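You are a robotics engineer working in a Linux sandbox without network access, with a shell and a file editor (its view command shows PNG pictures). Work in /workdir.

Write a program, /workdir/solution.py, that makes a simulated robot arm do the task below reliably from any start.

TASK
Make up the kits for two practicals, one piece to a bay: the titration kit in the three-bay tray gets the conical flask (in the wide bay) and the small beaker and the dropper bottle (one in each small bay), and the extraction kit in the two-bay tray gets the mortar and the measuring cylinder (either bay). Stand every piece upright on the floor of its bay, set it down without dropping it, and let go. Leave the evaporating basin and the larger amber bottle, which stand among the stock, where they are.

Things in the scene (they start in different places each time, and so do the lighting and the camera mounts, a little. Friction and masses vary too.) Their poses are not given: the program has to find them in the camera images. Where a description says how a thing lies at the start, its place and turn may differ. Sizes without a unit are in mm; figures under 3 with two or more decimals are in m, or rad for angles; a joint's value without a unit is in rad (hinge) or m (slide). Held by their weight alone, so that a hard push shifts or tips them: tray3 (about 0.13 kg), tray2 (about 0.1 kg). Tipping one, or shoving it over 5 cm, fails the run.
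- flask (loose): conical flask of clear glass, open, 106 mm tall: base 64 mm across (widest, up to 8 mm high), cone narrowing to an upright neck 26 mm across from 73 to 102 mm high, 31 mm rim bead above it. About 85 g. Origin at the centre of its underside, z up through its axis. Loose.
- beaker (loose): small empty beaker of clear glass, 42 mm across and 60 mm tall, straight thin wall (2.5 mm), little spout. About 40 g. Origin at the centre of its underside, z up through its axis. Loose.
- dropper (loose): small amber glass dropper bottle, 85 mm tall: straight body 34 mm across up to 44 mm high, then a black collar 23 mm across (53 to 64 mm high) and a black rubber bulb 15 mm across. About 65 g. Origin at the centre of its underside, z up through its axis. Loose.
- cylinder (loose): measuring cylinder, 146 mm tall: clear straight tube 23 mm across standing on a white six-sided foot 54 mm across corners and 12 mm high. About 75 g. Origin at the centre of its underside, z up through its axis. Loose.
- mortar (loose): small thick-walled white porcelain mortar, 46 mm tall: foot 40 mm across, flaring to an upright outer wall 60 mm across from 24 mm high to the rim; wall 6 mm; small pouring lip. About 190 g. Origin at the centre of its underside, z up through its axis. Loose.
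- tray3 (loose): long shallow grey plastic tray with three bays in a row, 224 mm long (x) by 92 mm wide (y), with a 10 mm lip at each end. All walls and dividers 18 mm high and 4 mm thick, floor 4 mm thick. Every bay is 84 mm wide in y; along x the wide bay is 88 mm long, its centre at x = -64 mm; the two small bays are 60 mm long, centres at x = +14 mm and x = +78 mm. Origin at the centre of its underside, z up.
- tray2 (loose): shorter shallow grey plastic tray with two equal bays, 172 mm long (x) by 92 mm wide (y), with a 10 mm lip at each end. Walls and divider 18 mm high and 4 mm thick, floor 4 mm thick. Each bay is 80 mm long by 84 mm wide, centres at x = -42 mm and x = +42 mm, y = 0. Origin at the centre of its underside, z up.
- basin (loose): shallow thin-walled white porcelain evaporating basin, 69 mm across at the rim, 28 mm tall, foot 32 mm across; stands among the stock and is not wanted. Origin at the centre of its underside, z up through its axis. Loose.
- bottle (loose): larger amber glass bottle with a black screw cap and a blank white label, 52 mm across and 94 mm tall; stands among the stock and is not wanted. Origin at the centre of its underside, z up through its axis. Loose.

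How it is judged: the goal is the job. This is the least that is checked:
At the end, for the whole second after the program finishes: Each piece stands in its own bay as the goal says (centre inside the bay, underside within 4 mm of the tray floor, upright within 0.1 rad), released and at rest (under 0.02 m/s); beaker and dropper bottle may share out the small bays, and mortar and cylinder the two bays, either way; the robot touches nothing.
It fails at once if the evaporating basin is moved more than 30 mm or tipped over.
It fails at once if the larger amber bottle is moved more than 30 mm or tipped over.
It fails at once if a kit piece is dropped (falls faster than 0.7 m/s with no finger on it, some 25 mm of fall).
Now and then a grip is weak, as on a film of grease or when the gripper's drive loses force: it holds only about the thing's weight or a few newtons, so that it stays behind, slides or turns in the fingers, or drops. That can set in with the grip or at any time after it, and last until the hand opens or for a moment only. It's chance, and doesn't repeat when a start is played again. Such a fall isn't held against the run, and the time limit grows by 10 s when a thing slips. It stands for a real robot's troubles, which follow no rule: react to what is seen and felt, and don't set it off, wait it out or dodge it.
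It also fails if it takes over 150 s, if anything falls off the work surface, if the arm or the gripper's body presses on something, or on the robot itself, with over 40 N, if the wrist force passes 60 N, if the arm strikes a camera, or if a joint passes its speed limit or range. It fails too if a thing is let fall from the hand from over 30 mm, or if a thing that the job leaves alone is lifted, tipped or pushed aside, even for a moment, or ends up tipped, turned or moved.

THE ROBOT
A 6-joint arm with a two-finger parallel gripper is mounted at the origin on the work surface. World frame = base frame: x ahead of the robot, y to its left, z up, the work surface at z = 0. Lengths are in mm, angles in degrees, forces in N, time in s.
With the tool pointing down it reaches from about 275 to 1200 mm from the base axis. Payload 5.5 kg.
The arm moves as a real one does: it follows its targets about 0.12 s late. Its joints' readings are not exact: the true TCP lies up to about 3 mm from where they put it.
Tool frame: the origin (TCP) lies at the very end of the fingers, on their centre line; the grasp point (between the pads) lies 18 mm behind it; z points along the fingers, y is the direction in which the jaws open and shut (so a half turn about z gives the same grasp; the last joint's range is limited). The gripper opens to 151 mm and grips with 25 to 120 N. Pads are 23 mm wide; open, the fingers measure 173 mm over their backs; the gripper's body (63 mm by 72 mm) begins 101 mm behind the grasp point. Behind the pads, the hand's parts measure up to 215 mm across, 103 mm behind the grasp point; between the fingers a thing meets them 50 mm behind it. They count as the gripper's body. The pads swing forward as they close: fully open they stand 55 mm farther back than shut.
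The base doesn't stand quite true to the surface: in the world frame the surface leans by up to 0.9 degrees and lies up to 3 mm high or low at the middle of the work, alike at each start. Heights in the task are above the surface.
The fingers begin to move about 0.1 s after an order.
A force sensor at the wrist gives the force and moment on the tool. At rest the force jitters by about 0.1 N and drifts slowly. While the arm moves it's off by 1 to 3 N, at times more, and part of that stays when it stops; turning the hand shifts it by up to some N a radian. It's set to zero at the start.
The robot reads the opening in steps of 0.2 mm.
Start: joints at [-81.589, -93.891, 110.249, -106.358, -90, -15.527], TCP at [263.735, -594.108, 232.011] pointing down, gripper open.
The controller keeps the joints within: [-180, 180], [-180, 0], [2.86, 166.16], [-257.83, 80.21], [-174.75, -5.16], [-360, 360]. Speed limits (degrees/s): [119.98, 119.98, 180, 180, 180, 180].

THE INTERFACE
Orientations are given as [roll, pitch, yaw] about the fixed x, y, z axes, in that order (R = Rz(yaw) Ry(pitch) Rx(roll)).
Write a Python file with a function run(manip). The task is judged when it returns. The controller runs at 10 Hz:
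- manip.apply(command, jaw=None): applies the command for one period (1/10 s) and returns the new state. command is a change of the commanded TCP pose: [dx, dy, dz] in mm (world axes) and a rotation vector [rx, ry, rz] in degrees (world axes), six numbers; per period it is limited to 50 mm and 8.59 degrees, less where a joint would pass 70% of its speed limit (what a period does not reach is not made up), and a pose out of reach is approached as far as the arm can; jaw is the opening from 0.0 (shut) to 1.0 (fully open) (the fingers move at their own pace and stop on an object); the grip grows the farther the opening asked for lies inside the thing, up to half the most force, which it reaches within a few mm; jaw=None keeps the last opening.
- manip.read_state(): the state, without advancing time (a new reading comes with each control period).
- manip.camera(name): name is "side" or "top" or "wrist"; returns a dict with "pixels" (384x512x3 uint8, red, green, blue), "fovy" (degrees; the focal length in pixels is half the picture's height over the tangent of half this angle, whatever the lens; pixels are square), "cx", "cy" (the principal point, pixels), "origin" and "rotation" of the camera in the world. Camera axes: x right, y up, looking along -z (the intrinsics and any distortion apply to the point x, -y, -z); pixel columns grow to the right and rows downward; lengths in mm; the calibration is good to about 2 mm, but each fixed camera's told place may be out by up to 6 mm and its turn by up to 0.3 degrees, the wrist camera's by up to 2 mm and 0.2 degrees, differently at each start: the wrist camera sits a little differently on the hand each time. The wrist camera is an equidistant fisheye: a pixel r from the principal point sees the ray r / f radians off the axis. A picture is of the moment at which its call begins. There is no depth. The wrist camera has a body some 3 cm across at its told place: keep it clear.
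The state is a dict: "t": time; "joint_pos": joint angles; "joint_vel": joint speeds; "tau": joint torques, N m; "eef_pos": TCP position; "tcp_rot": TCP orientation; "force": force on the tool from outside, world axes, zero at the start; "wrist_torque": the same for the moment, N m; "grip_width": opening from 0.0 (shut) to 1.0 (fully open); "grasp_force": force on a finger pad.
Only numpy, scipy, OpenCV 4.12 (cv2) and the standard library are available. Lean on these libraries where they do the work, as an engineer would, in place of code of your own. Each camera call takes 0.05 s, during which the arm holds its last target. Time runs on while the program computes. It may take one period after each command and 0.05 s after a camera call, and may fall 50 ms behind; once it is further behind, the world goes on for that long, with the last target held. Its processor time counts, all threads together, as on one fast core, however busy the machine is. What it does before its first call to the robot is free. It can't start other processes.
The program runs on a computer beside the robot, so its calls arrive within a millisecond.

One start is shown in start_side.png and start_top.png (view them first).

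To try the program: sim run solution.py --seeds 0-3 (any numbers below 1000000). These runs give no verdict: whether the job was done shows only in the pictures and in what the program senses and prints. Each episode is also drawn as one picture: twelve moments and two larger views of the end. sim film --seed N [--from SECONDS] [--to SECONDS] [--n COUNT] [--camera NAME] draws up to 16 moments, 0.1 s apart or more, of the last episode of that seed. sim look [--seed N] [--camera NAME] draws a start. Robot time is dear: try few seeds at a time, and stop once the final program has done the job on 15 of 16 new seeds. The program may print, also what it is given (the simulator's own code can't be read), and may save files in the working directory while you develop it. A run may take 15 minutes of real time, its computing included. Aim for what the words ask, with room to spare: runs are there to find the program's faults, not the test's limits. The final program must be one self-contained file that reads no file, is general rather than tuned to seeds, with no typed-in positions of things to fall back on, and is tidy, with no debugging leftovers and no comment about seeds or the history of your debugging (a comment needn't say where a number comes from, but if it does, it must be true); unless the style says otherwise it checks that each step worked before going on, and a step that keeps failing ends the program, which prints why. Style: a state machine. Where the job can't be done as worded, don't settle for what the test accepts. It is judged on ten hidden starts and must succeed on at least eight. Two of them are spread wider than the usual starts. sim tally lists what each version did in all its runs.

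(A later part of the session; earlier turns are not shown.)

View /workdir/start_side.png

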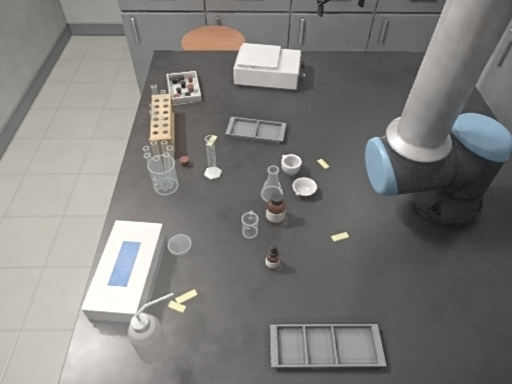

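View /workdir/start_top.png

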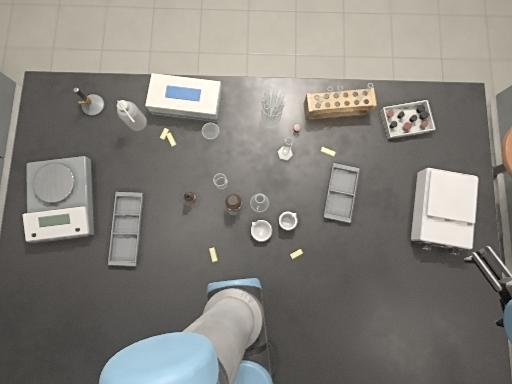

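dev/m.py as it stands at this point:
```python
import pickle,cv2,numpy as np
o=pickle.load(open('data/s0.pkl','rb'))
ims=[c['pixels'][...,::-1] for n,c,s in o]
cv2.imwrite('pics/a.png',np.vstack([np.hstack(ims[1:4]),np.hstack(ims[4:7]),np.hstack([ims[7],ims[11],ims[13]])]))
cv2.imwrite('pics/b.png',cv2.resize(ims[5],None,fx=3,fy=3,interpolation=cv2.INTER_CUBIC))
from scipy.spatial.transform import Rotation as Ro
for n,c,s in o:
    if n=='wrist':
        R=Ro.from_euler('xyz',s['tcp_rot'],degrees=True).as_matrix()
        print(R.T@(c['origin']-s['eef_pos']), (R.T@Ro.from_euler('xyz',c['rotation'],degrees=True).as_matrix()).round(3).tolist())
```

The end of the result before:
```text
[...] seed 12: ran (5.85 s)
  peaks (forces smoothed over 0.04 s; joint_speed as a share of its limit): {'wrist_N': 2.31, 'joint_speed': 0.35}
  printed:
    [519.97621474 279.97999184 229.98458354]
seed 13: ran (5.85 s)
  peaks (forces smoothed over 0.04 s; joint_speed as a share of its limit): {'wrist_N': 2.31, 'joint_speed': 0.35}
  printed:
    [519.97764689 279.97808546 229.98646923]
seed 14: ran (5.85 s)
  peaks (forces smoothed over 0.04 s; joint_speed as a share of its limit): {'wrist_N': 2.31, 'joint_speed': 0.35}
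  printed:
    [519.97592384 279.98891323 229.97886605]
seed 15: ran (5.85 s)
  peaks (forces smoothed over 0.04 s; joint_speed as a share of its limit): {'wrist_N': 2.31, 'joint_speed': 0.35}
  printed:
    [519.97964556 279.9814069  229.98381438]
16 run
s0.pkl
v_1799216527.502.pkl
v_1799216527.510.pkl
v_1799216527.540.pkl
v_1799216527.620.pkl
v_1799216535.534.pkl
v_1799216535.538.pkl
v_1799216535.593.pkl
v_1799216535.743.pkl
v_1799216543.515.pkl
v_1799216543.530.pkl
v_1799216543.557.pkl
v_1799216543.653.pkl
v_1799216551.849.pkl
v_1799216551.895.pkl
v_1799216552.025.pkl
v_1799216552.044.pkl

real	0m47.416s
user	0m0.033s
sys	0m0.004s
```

```bash
cd /workdir; i=0; for f in $(ls data/v_1*); do mv $f data/v$(printf %02d $i).pkl; i=$((i+1)); done; cat > dev/m.py <<'E'
import pickle,cv2,numpy as np
O=[pickle.load(open('data/v%02d.pkl'%i,'rb')) for i in range(16)]
cv2.imwrite('pics/a.png',np.vstack([np.hstack([O[r*4+c][1][1]['pixels'][50:310,40:470,::-1] for c in range(4)]) for r in range(4)]))
cv2.imwrite('pics/b.png',np.vstack([np.hstack([O[r*4+c][3][1]['pixels'][0:300,:,::-1] for c in range(4)]) for r in range(4)]))
for o in O: print(o[0][1]['origin'].round(),o[0][1]['rotation'].round(),o[1][1]['origin'].round(),o[1][1]['rotation'].round(),round(o[2][1]['fovy'],1),o[3][1]['origin'].round(),o[0][2]['eef_pos'].round())
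E
python3 dev/m.py
```

View /workdir/pics/a.png

View /workdir/pics/b.png

```text
[565. 737. 931.] [ 41.   1. 179.] [ 310.   -5. 1180.] [ 12.  -1. -89.] 65.7 [610.  -7. 454.] [ 264. -594.  232.]
[569. 719. 895.] [ 41.  -0. 179.] [ 316.  -32. 1154.] [ 12.   0. -90.] 65.7 [610.  -7. 454.] [ 264. -594.  232.]
[569. 733. 909.] [ 41.   2. 177.] [ 299.  -21. 1175.] [ 12.   1. -92.] 65.7 [610.  -7. 454.] [ 264. -594.  232.]
[549. 743. 895.] [ 43.   0. 179.] [ 323.  -21. 1181.] [ 10.   1. -89.] 65.7 [610.  -7. 454.] [ 264. -594.  232.]
[552. 730. 915.] [ 41.   2. 177.] [ 309.  -10. 1166.] [ 12.  -1. -91.] 65.7 [610.  -7. 454.] [ 264. -594.  232.]
[569. 719. 908.] [ 42.  -0. 177.] [ 336.  -36. 1169.] [ 11.   0. -89.] 65.7 [610.  -7. 454.] [ 264. -594.  232.]
[584. 706. 924.] [ 40.   0. 175.] [ 300.  -35. 1178.] [ 12.  -0. -85.] 65.7 [610.  -7. 454.] [ 264. -594.  232.]
[551. 715. 915.] [ 39.   2. 177.] [ 296.  -31. 1159.] [ 13.  -0. -83.] 65.7 [610.  -7. 454.] [ 264. -594.  232.]
[582. 735. 918.] [ 40.  -0. 179.] [ 309.  -22. 1179.] [ 12.   0. -92.] 65.7 [610.  -7. 454.] [ 264. -594.  232.]
[583. 720. 934.] [ 40.   1. 176.] [ 331.  -13. 1171.] [ 11.  -1. -89.] 65.7 [610.  -7. 454.] [ 264. -594.  232.]
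[586. 738. 934.] [ 41.  -1. 178.] [ 335.  -31. 1185.] [ 10.  -0. -89.] 65.7 [610.  -7. 454.] [ 264. -594.  232.]
[575. 717. 938.] [ 39.   1. 175.] [ 305.  -30. 1185.] [ 12.   1. -90.] 65.7 [610.  -7. 454.] [ 264. -594.  232.]
[560. 716. 913.] [ 41.   1. 178.] [ 330.  -22. 1172.] [ 10.  -0. -89.] 65.7 [610.  -7. 454.] [ 264. -594.  232.]
[552. 738. 927.] [ 40.   1. 179.] [ 318.  -15. 1168.] [ 11.  -1. -90.] 65.7 [610.  -7. 454.] [ 264. -594.  232.]
[555. 725. 925.] [ 41.   0. 179.] [ 333.  -24. 1182.] [ 10.   0. -91.] 65.7 [610.  -7. 454.] [ 264. -594.  232.]
[564. 730. 925.] [ 40.   0. 179.] [ 306.  -18. 1180.] [ 11.   0. -89.] 65.7 [610.  -7. 454.] [ 264. -594.  232.]
```

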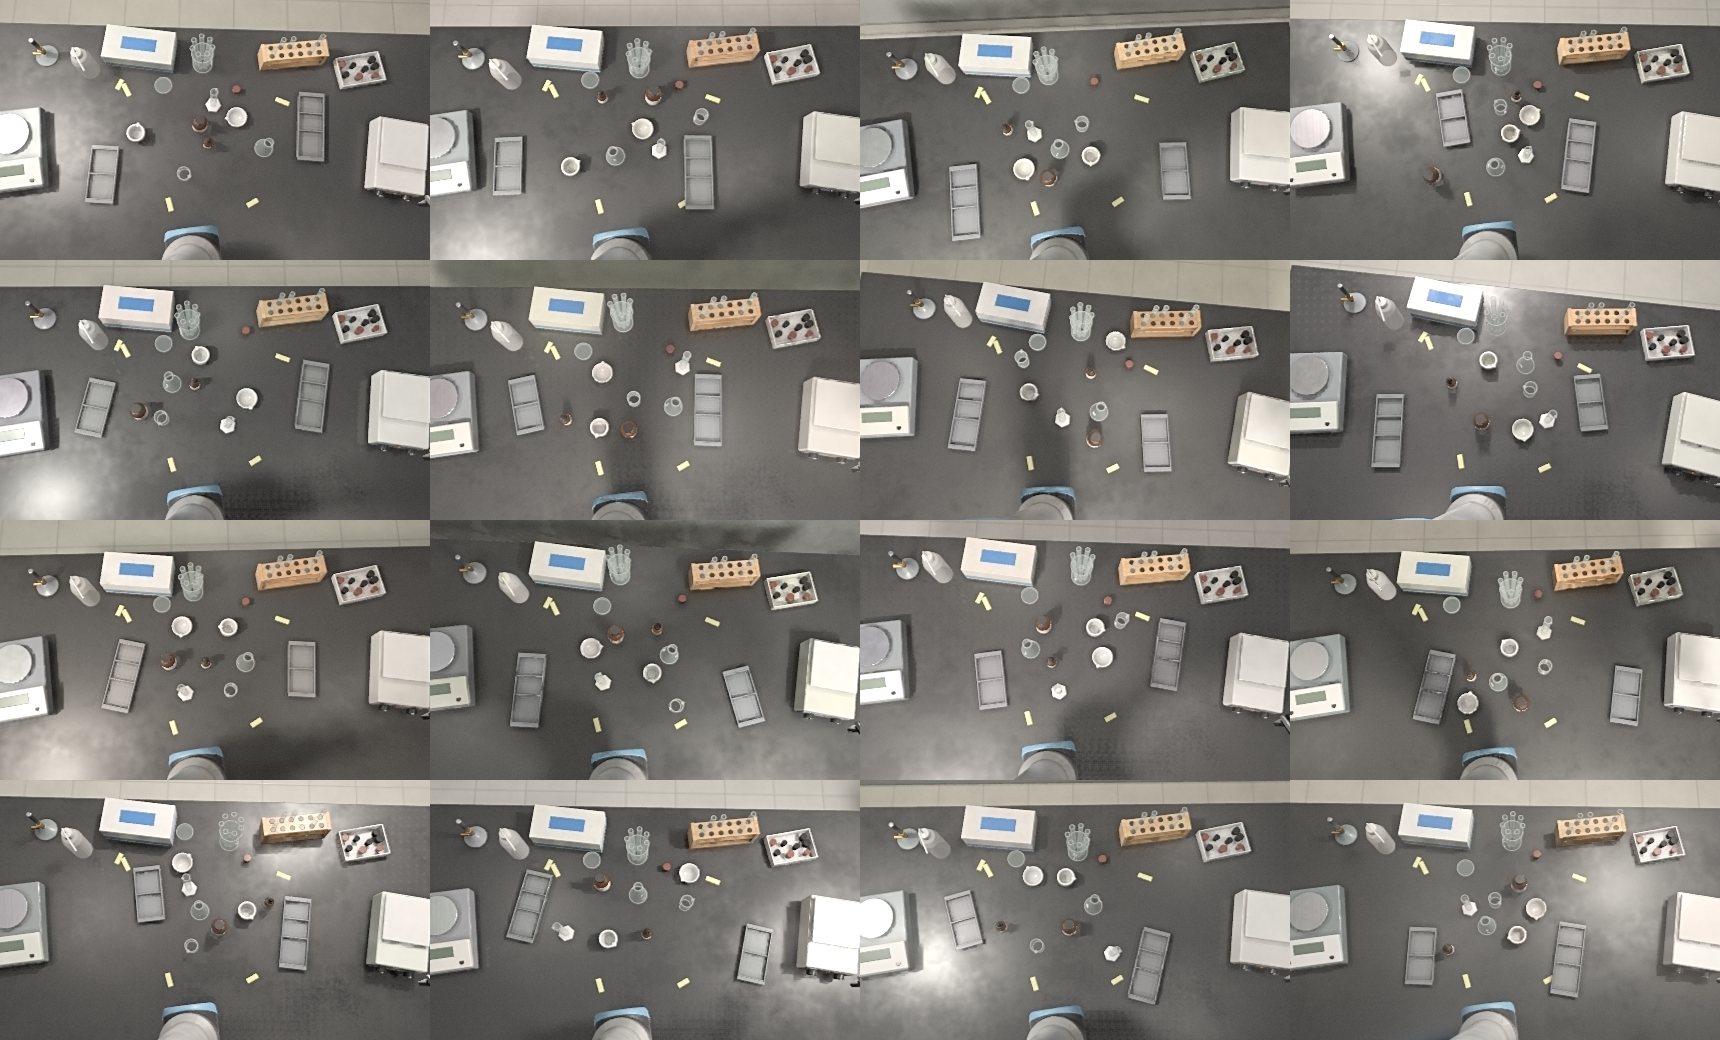

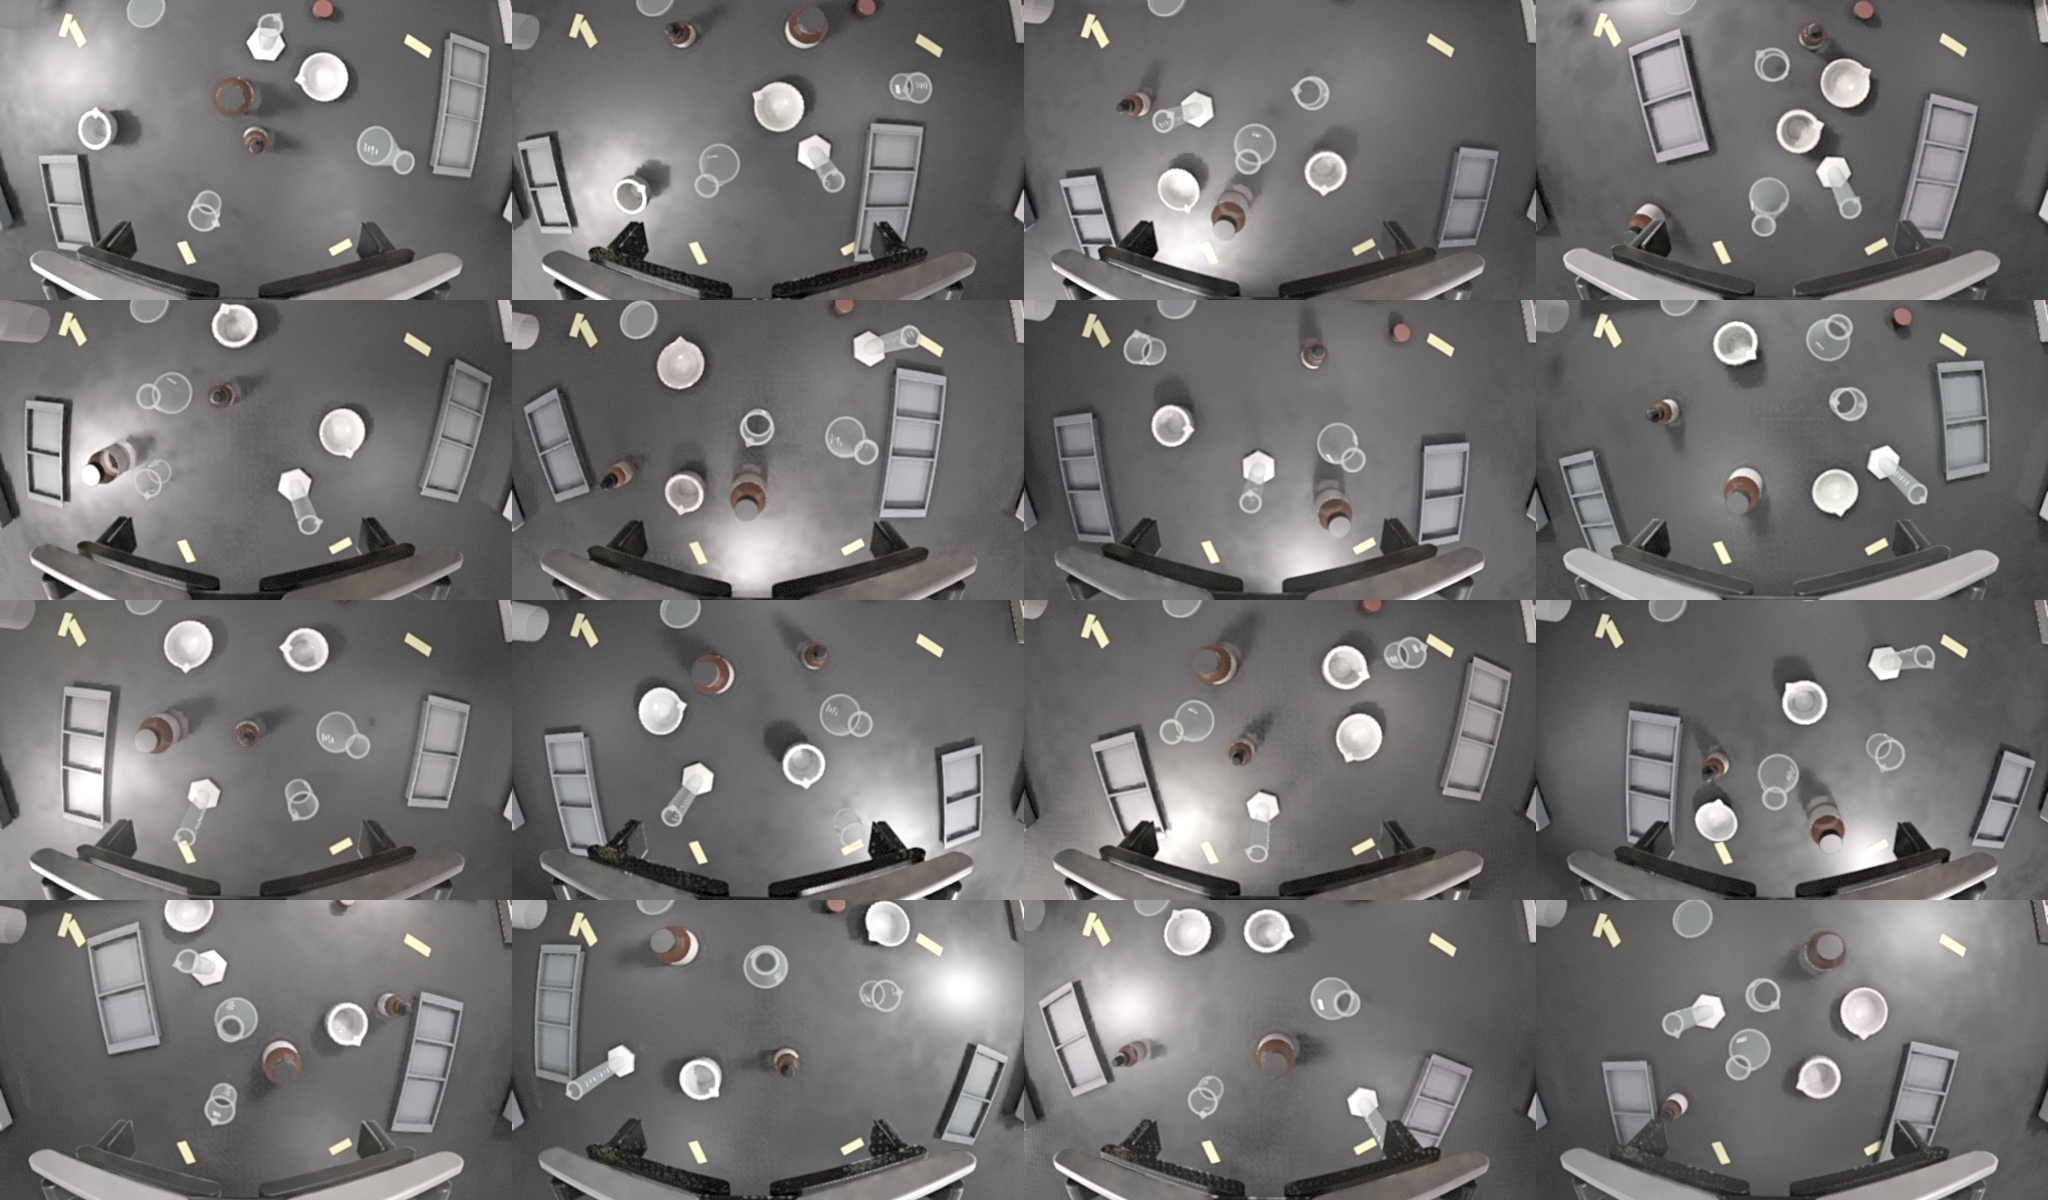

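```bash
cd /workdir; cat > dev/m.py <<'E'
import pickle,cv2,numpy as np
O=[pickle.load(open('data/v%02d.pkl'%i,'rb')) for i in range(16)]
up=lambda a,k:cv2.resize(np.ascontiguousarray(a),None,fx=k,fy=k,interpolation=cv2.INTER_CUBIC)
o=O[2]
cv2.imwrite('pics/a.png',np.vstack([np.hstack([up(o[0][1]['pixels'][140:290,200:360,::-1],5),up(o[1][1]['pixels'][130:280,160:320,::-1],5)]),up(o[2][1]['pixels'][50:230,0:320,::-1],5)]))
o=O[8]
cv2.imwrite('pics/b.png',np.vstack([up(o[2][1]['pixels'][0:250,0:400,::-1],4),up(o[4][1]['pixels'][0:250,112:512,::-1],4)]))
E
python3 dev/m.py
```

View /workdir/pics/a.png

View /workdir/pics/b.png

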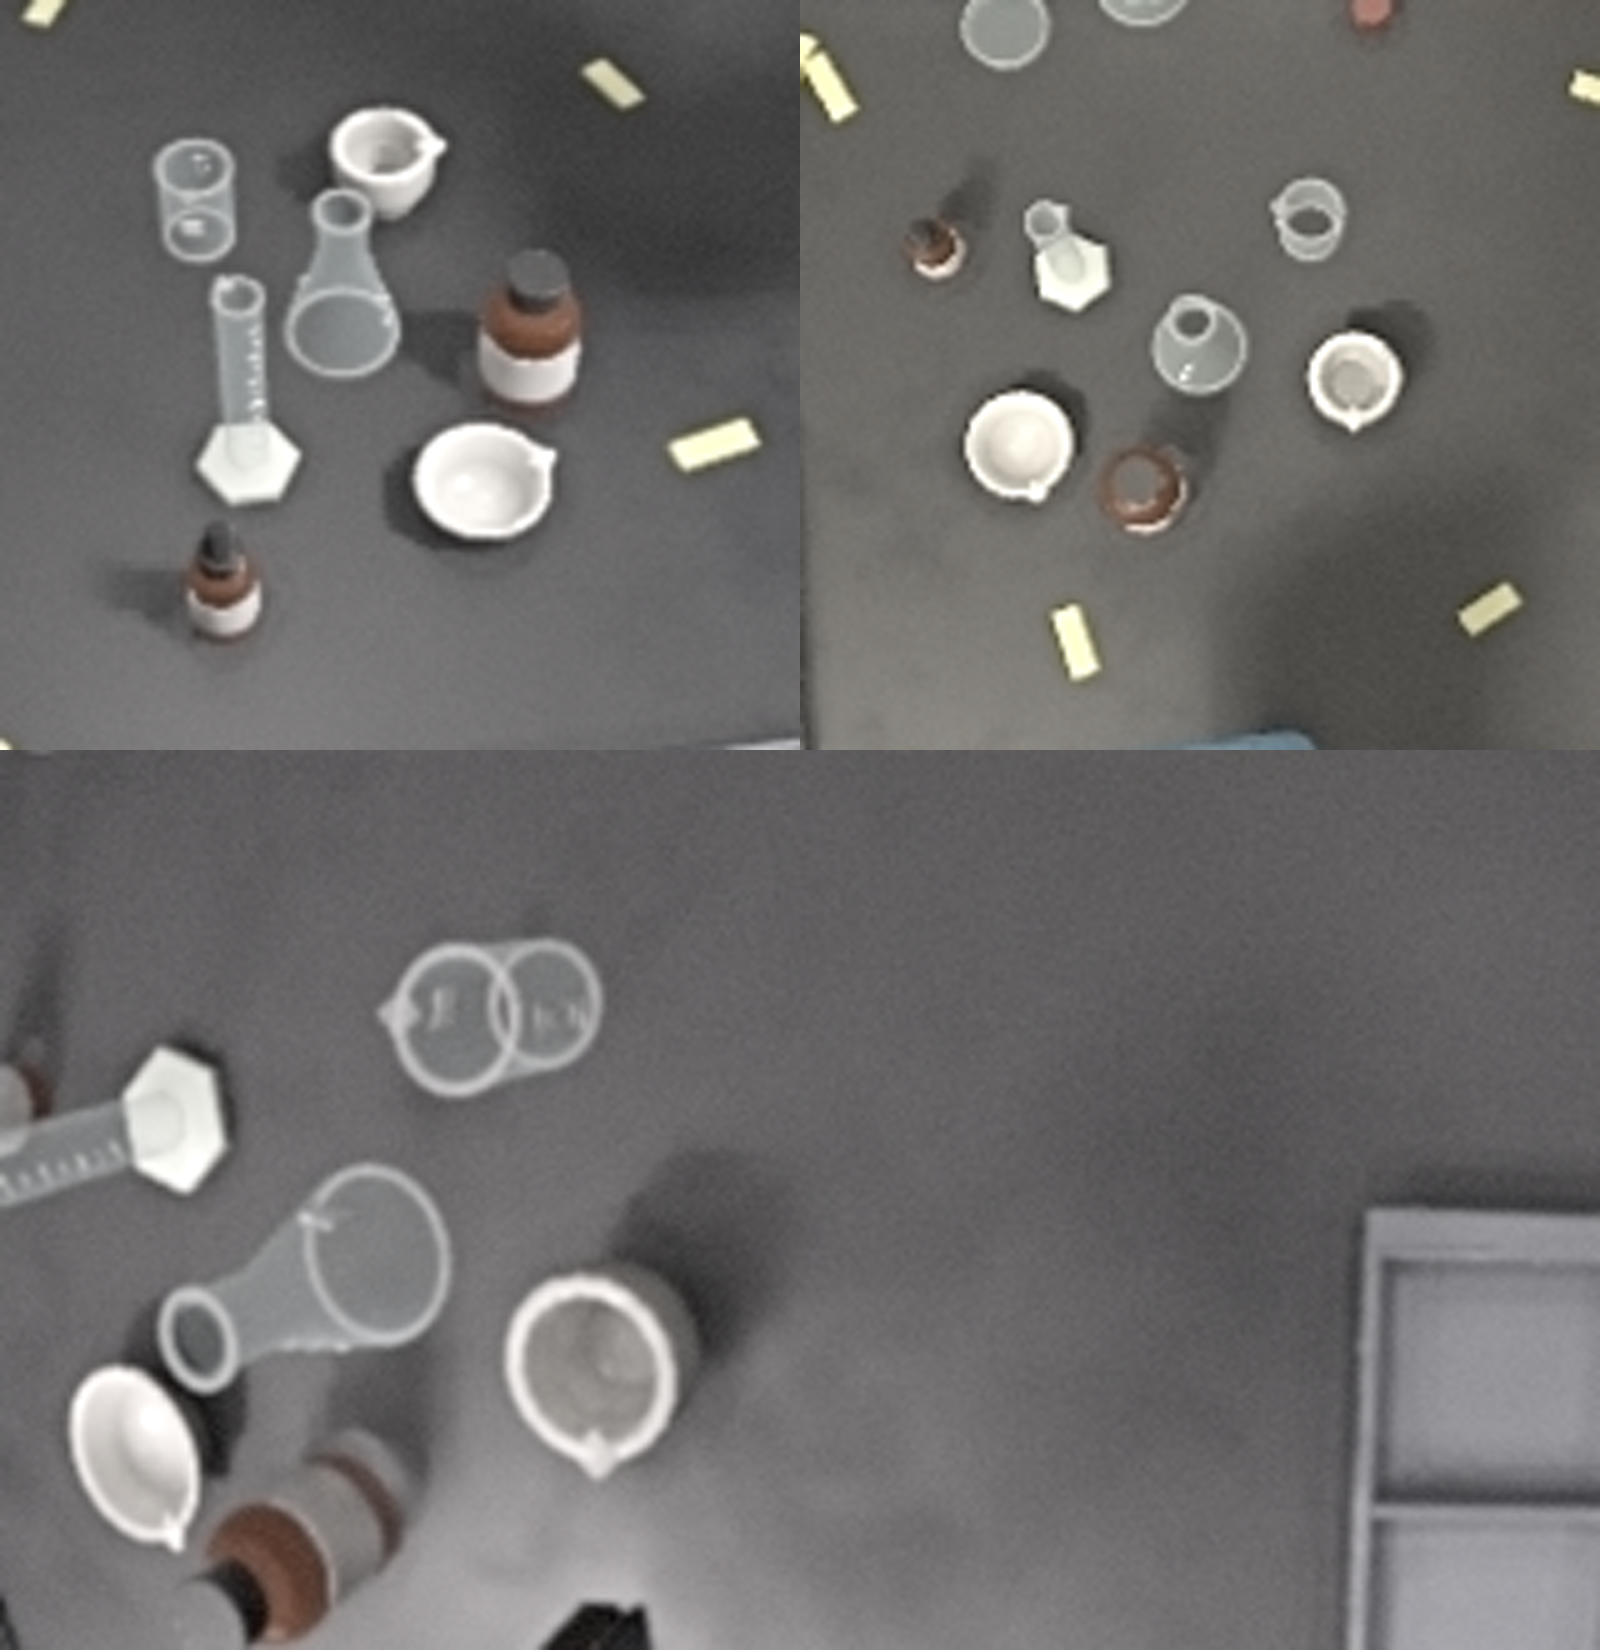

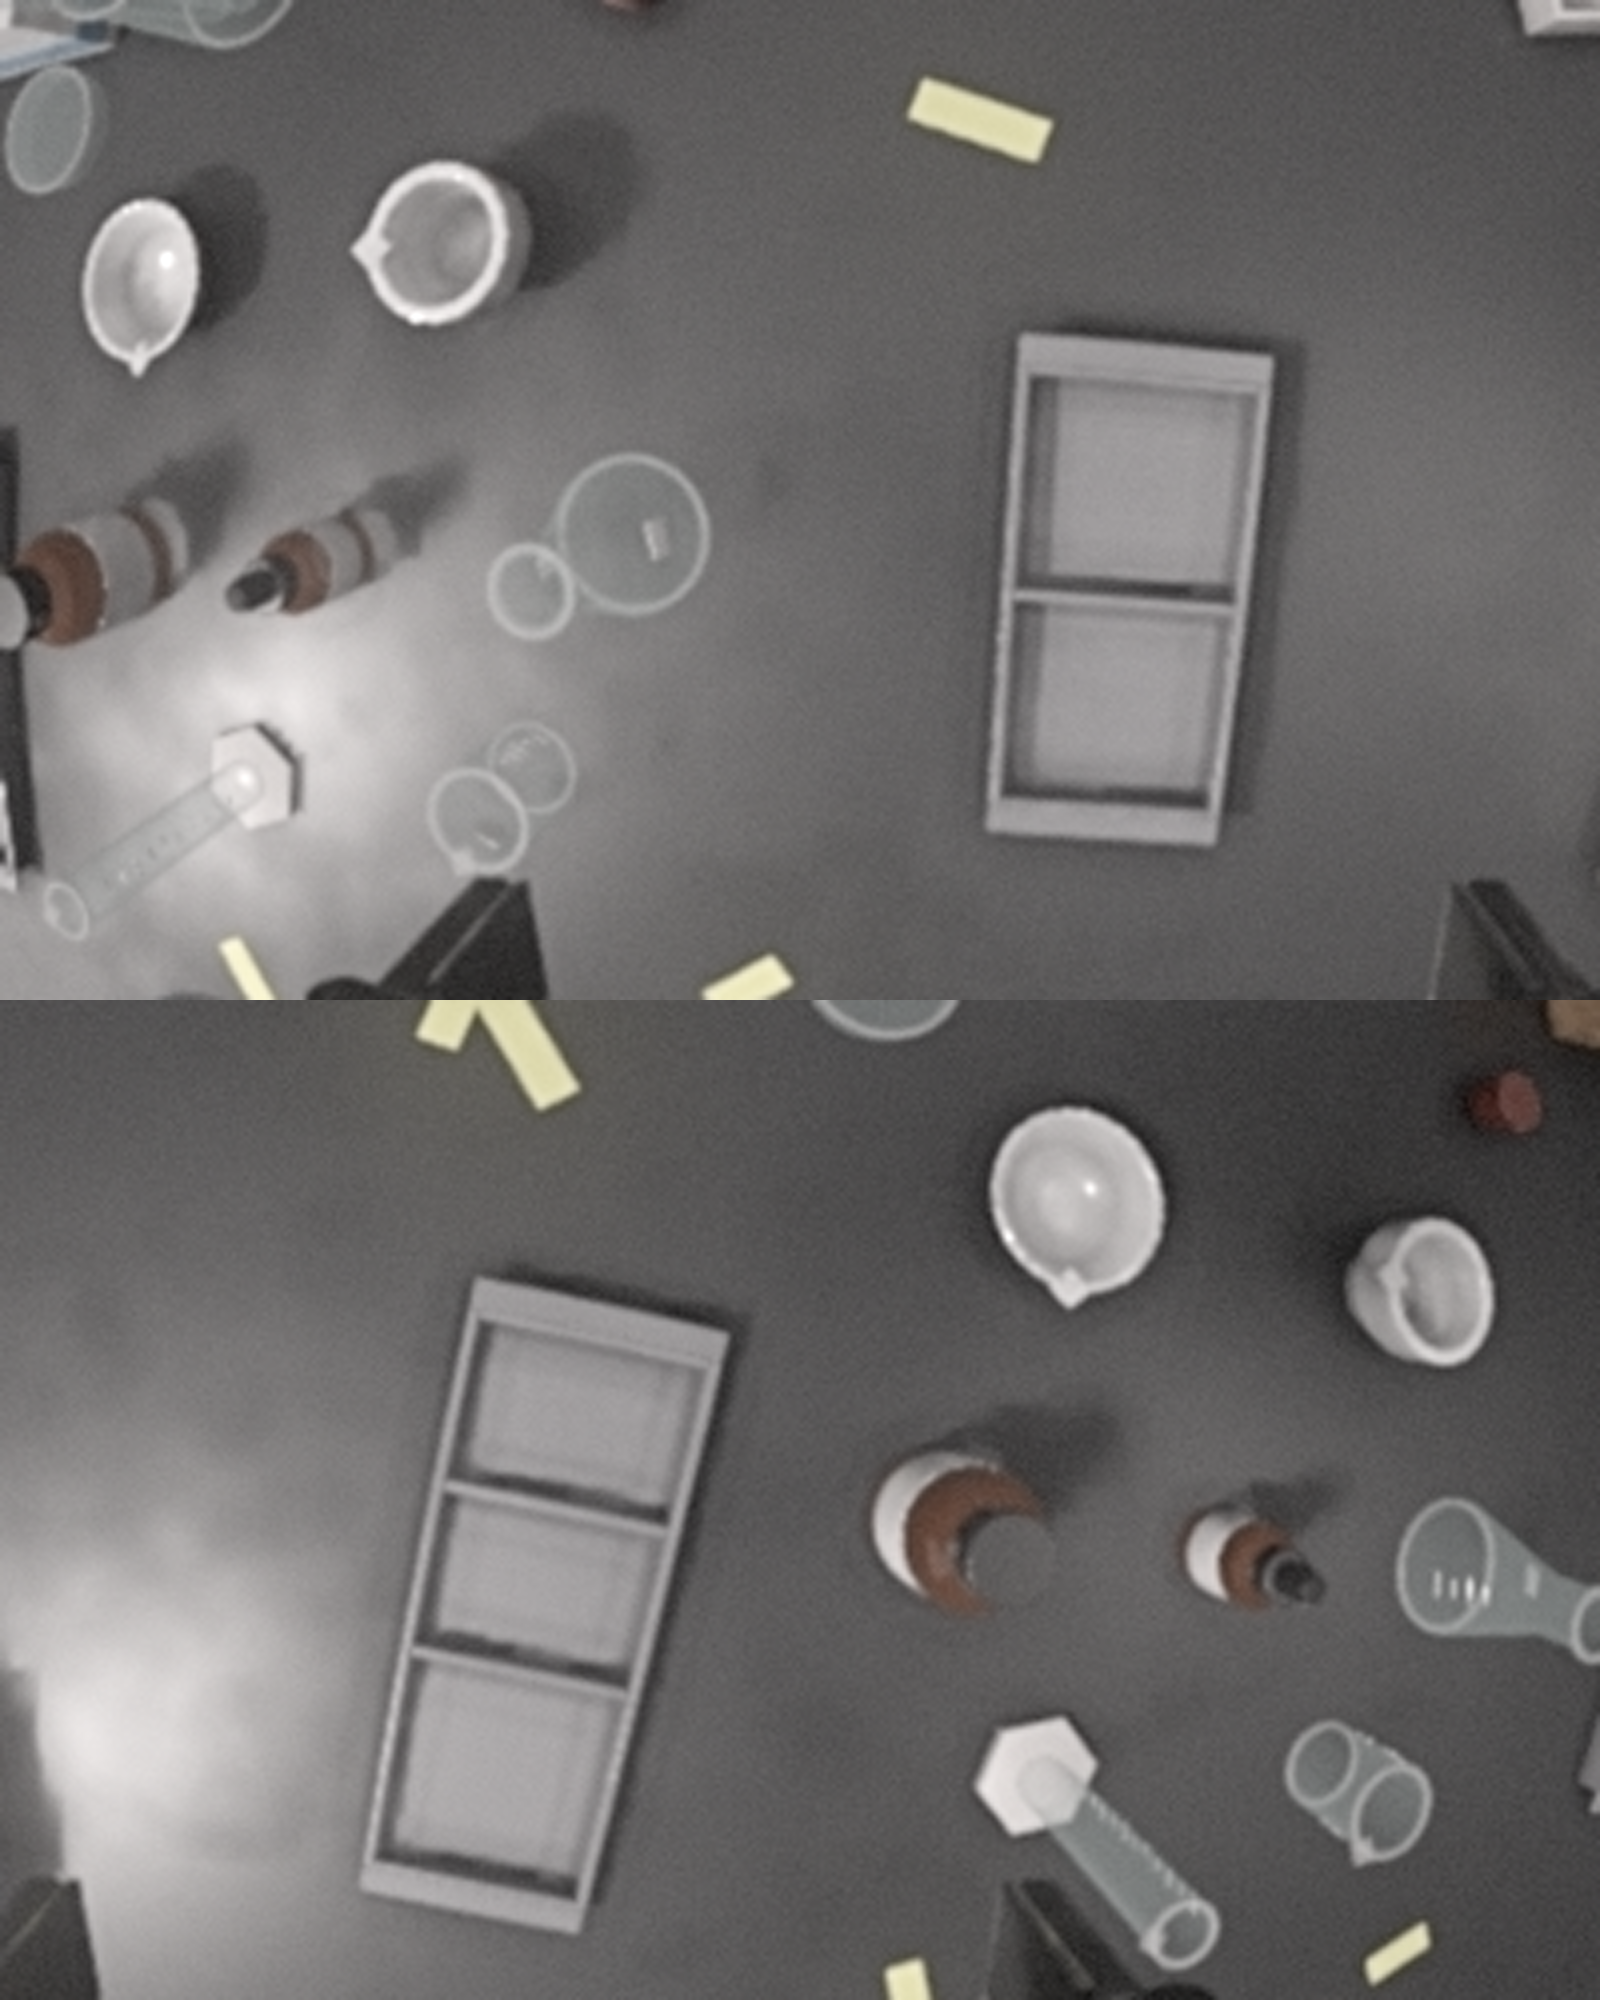

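```bash
cd /workdir; cat > dev/survey2.py <<'E'
import numpy as np, pickle, time, os
def run(m, hand=False):
    s=m.read_state()
    out=[]
    p=np.array(s['eef_pos'],float); yaw=s['tcp_rot'][2]
    def go(t,y,cam='wrist'):
        nonlocal p,yaw
        t=np.array(t,float)
        n=int(np.ceil(max(np.linalg.norm(t-p)/35,abs(y-yaw)/5))); 
        w=np.sin(np.pi*(np.arange(n+2)+.5)/(n+2))**.6; w/=w.sum()
        for a in w: s=m.apply([*((t-p)*a),0,0,(y-yaw)*a])
        p=t;yaw=y
        for i in range(3): s=m.apply([0]*6)
        c=m.camera(cam); out.append((cam,c,m.read_state()))
    for x,y in [(500,-330),(500,-110),(500,110),(500,330),(670,220),(670,0),(670,-220)]: go([x,y,250],0)
    if hand:
        go([570,380,480],-90,'side')
        for j in (84,45,23,0):
            for i in range(9): s=m.apply([0]*6,j/151)
            out.append(('side',m.camera('side'),s));out.append(('wrist',m.camera('wrist'),s))
        go([570,380,480],0,'side')
    pickle.dump(out,open('data/%s_%.3f.pkl'%('h' if hand else 'w',time.time()),'wb'))
E
sed 's/hand=False/hand=True/' dev/survey2.py > dev/survey2h.py
sim run dev/survey2h.py --seeds 16; sim run dev/survey2.py --seeds 17-27 | grep -c ran
mv data/h_* data/h.pkl; i=0; for f in $(ls data/w_1*); do mv $f data/w$(printf %02d $i).pkl; i=$((i+1)); done
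cat > dev/cam.py <<'E'
import numpy as np,cv2,pickle
from scipy.spatial.transform import Rotation as Ro
def rot(e): return Ro.from_euler('xyz',e,degrees=True).as_matrix()
def proj(n,c,P):
    q=(P-c['origin'])@rot(c['rotation']); x,y,z=q[...,0],-q[...,1],-q[...,2]
    f=192/np.tan(np.radians(c['fovy'])/2)
    if n=='wrist':
        r=np.hypot(x,y); k=f*np.arctan2(r,z)/r
    else: k=f/z
    return (c['cx']+k*x).astype('f4'),(c['cy']+k*y).astype('f4')
E
cat > dev/m.py <<'E'
from cam import *
o=pickle.load(open('data/h.pkl','rb'))[7:]
T=[]
for i,(n,c,s) in enumerate(o):
    R=rot(s['tcp_rot'])
    Y,Z=np.meshgrid(np.arange(-120,120,.5),np.arange(-200,20,.5))
    P=np.stack([0*Y+(11 if n=='wrist' else -11),Y,Z],-1) if i<len(o)-1 else np.stack([Y,0*Y,Z],-1)
    im=cv2.remap(c['pixels'][...,::-1].copy(),*proj(n,c,P@R.T+s['eef_pos']),cv2.INTER_CUBIC)
    im=(255*(im/255.)**.6).astype('u1')
    for y in range(-120,120,20):
        for z in range(-200,20,20): cv2.circle(im,((y+120)*2,(z+200)*2),1,(0,0,255) if y and z else (0,255,0),-1)
    T.append(im)
T+= [T[0]*0]*2
cv2.imwrite('pics/a.png',np.vstack([np.hstack(T[i:i+4]) for i in (0,4,8)]))
E
python3 dev/m.py
```

View /workdir/pics/a.png

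```text
seed 16: ran (19.45 s)
  peaks (forces smoothed over 0.04 s; joint_speed as a share of its limit): {'wrist_N': 2.36, 'joint_speed': 0.52}
seed 16 drawn, picture: /workdir/pics/film_18_16.png
1 run
11
```

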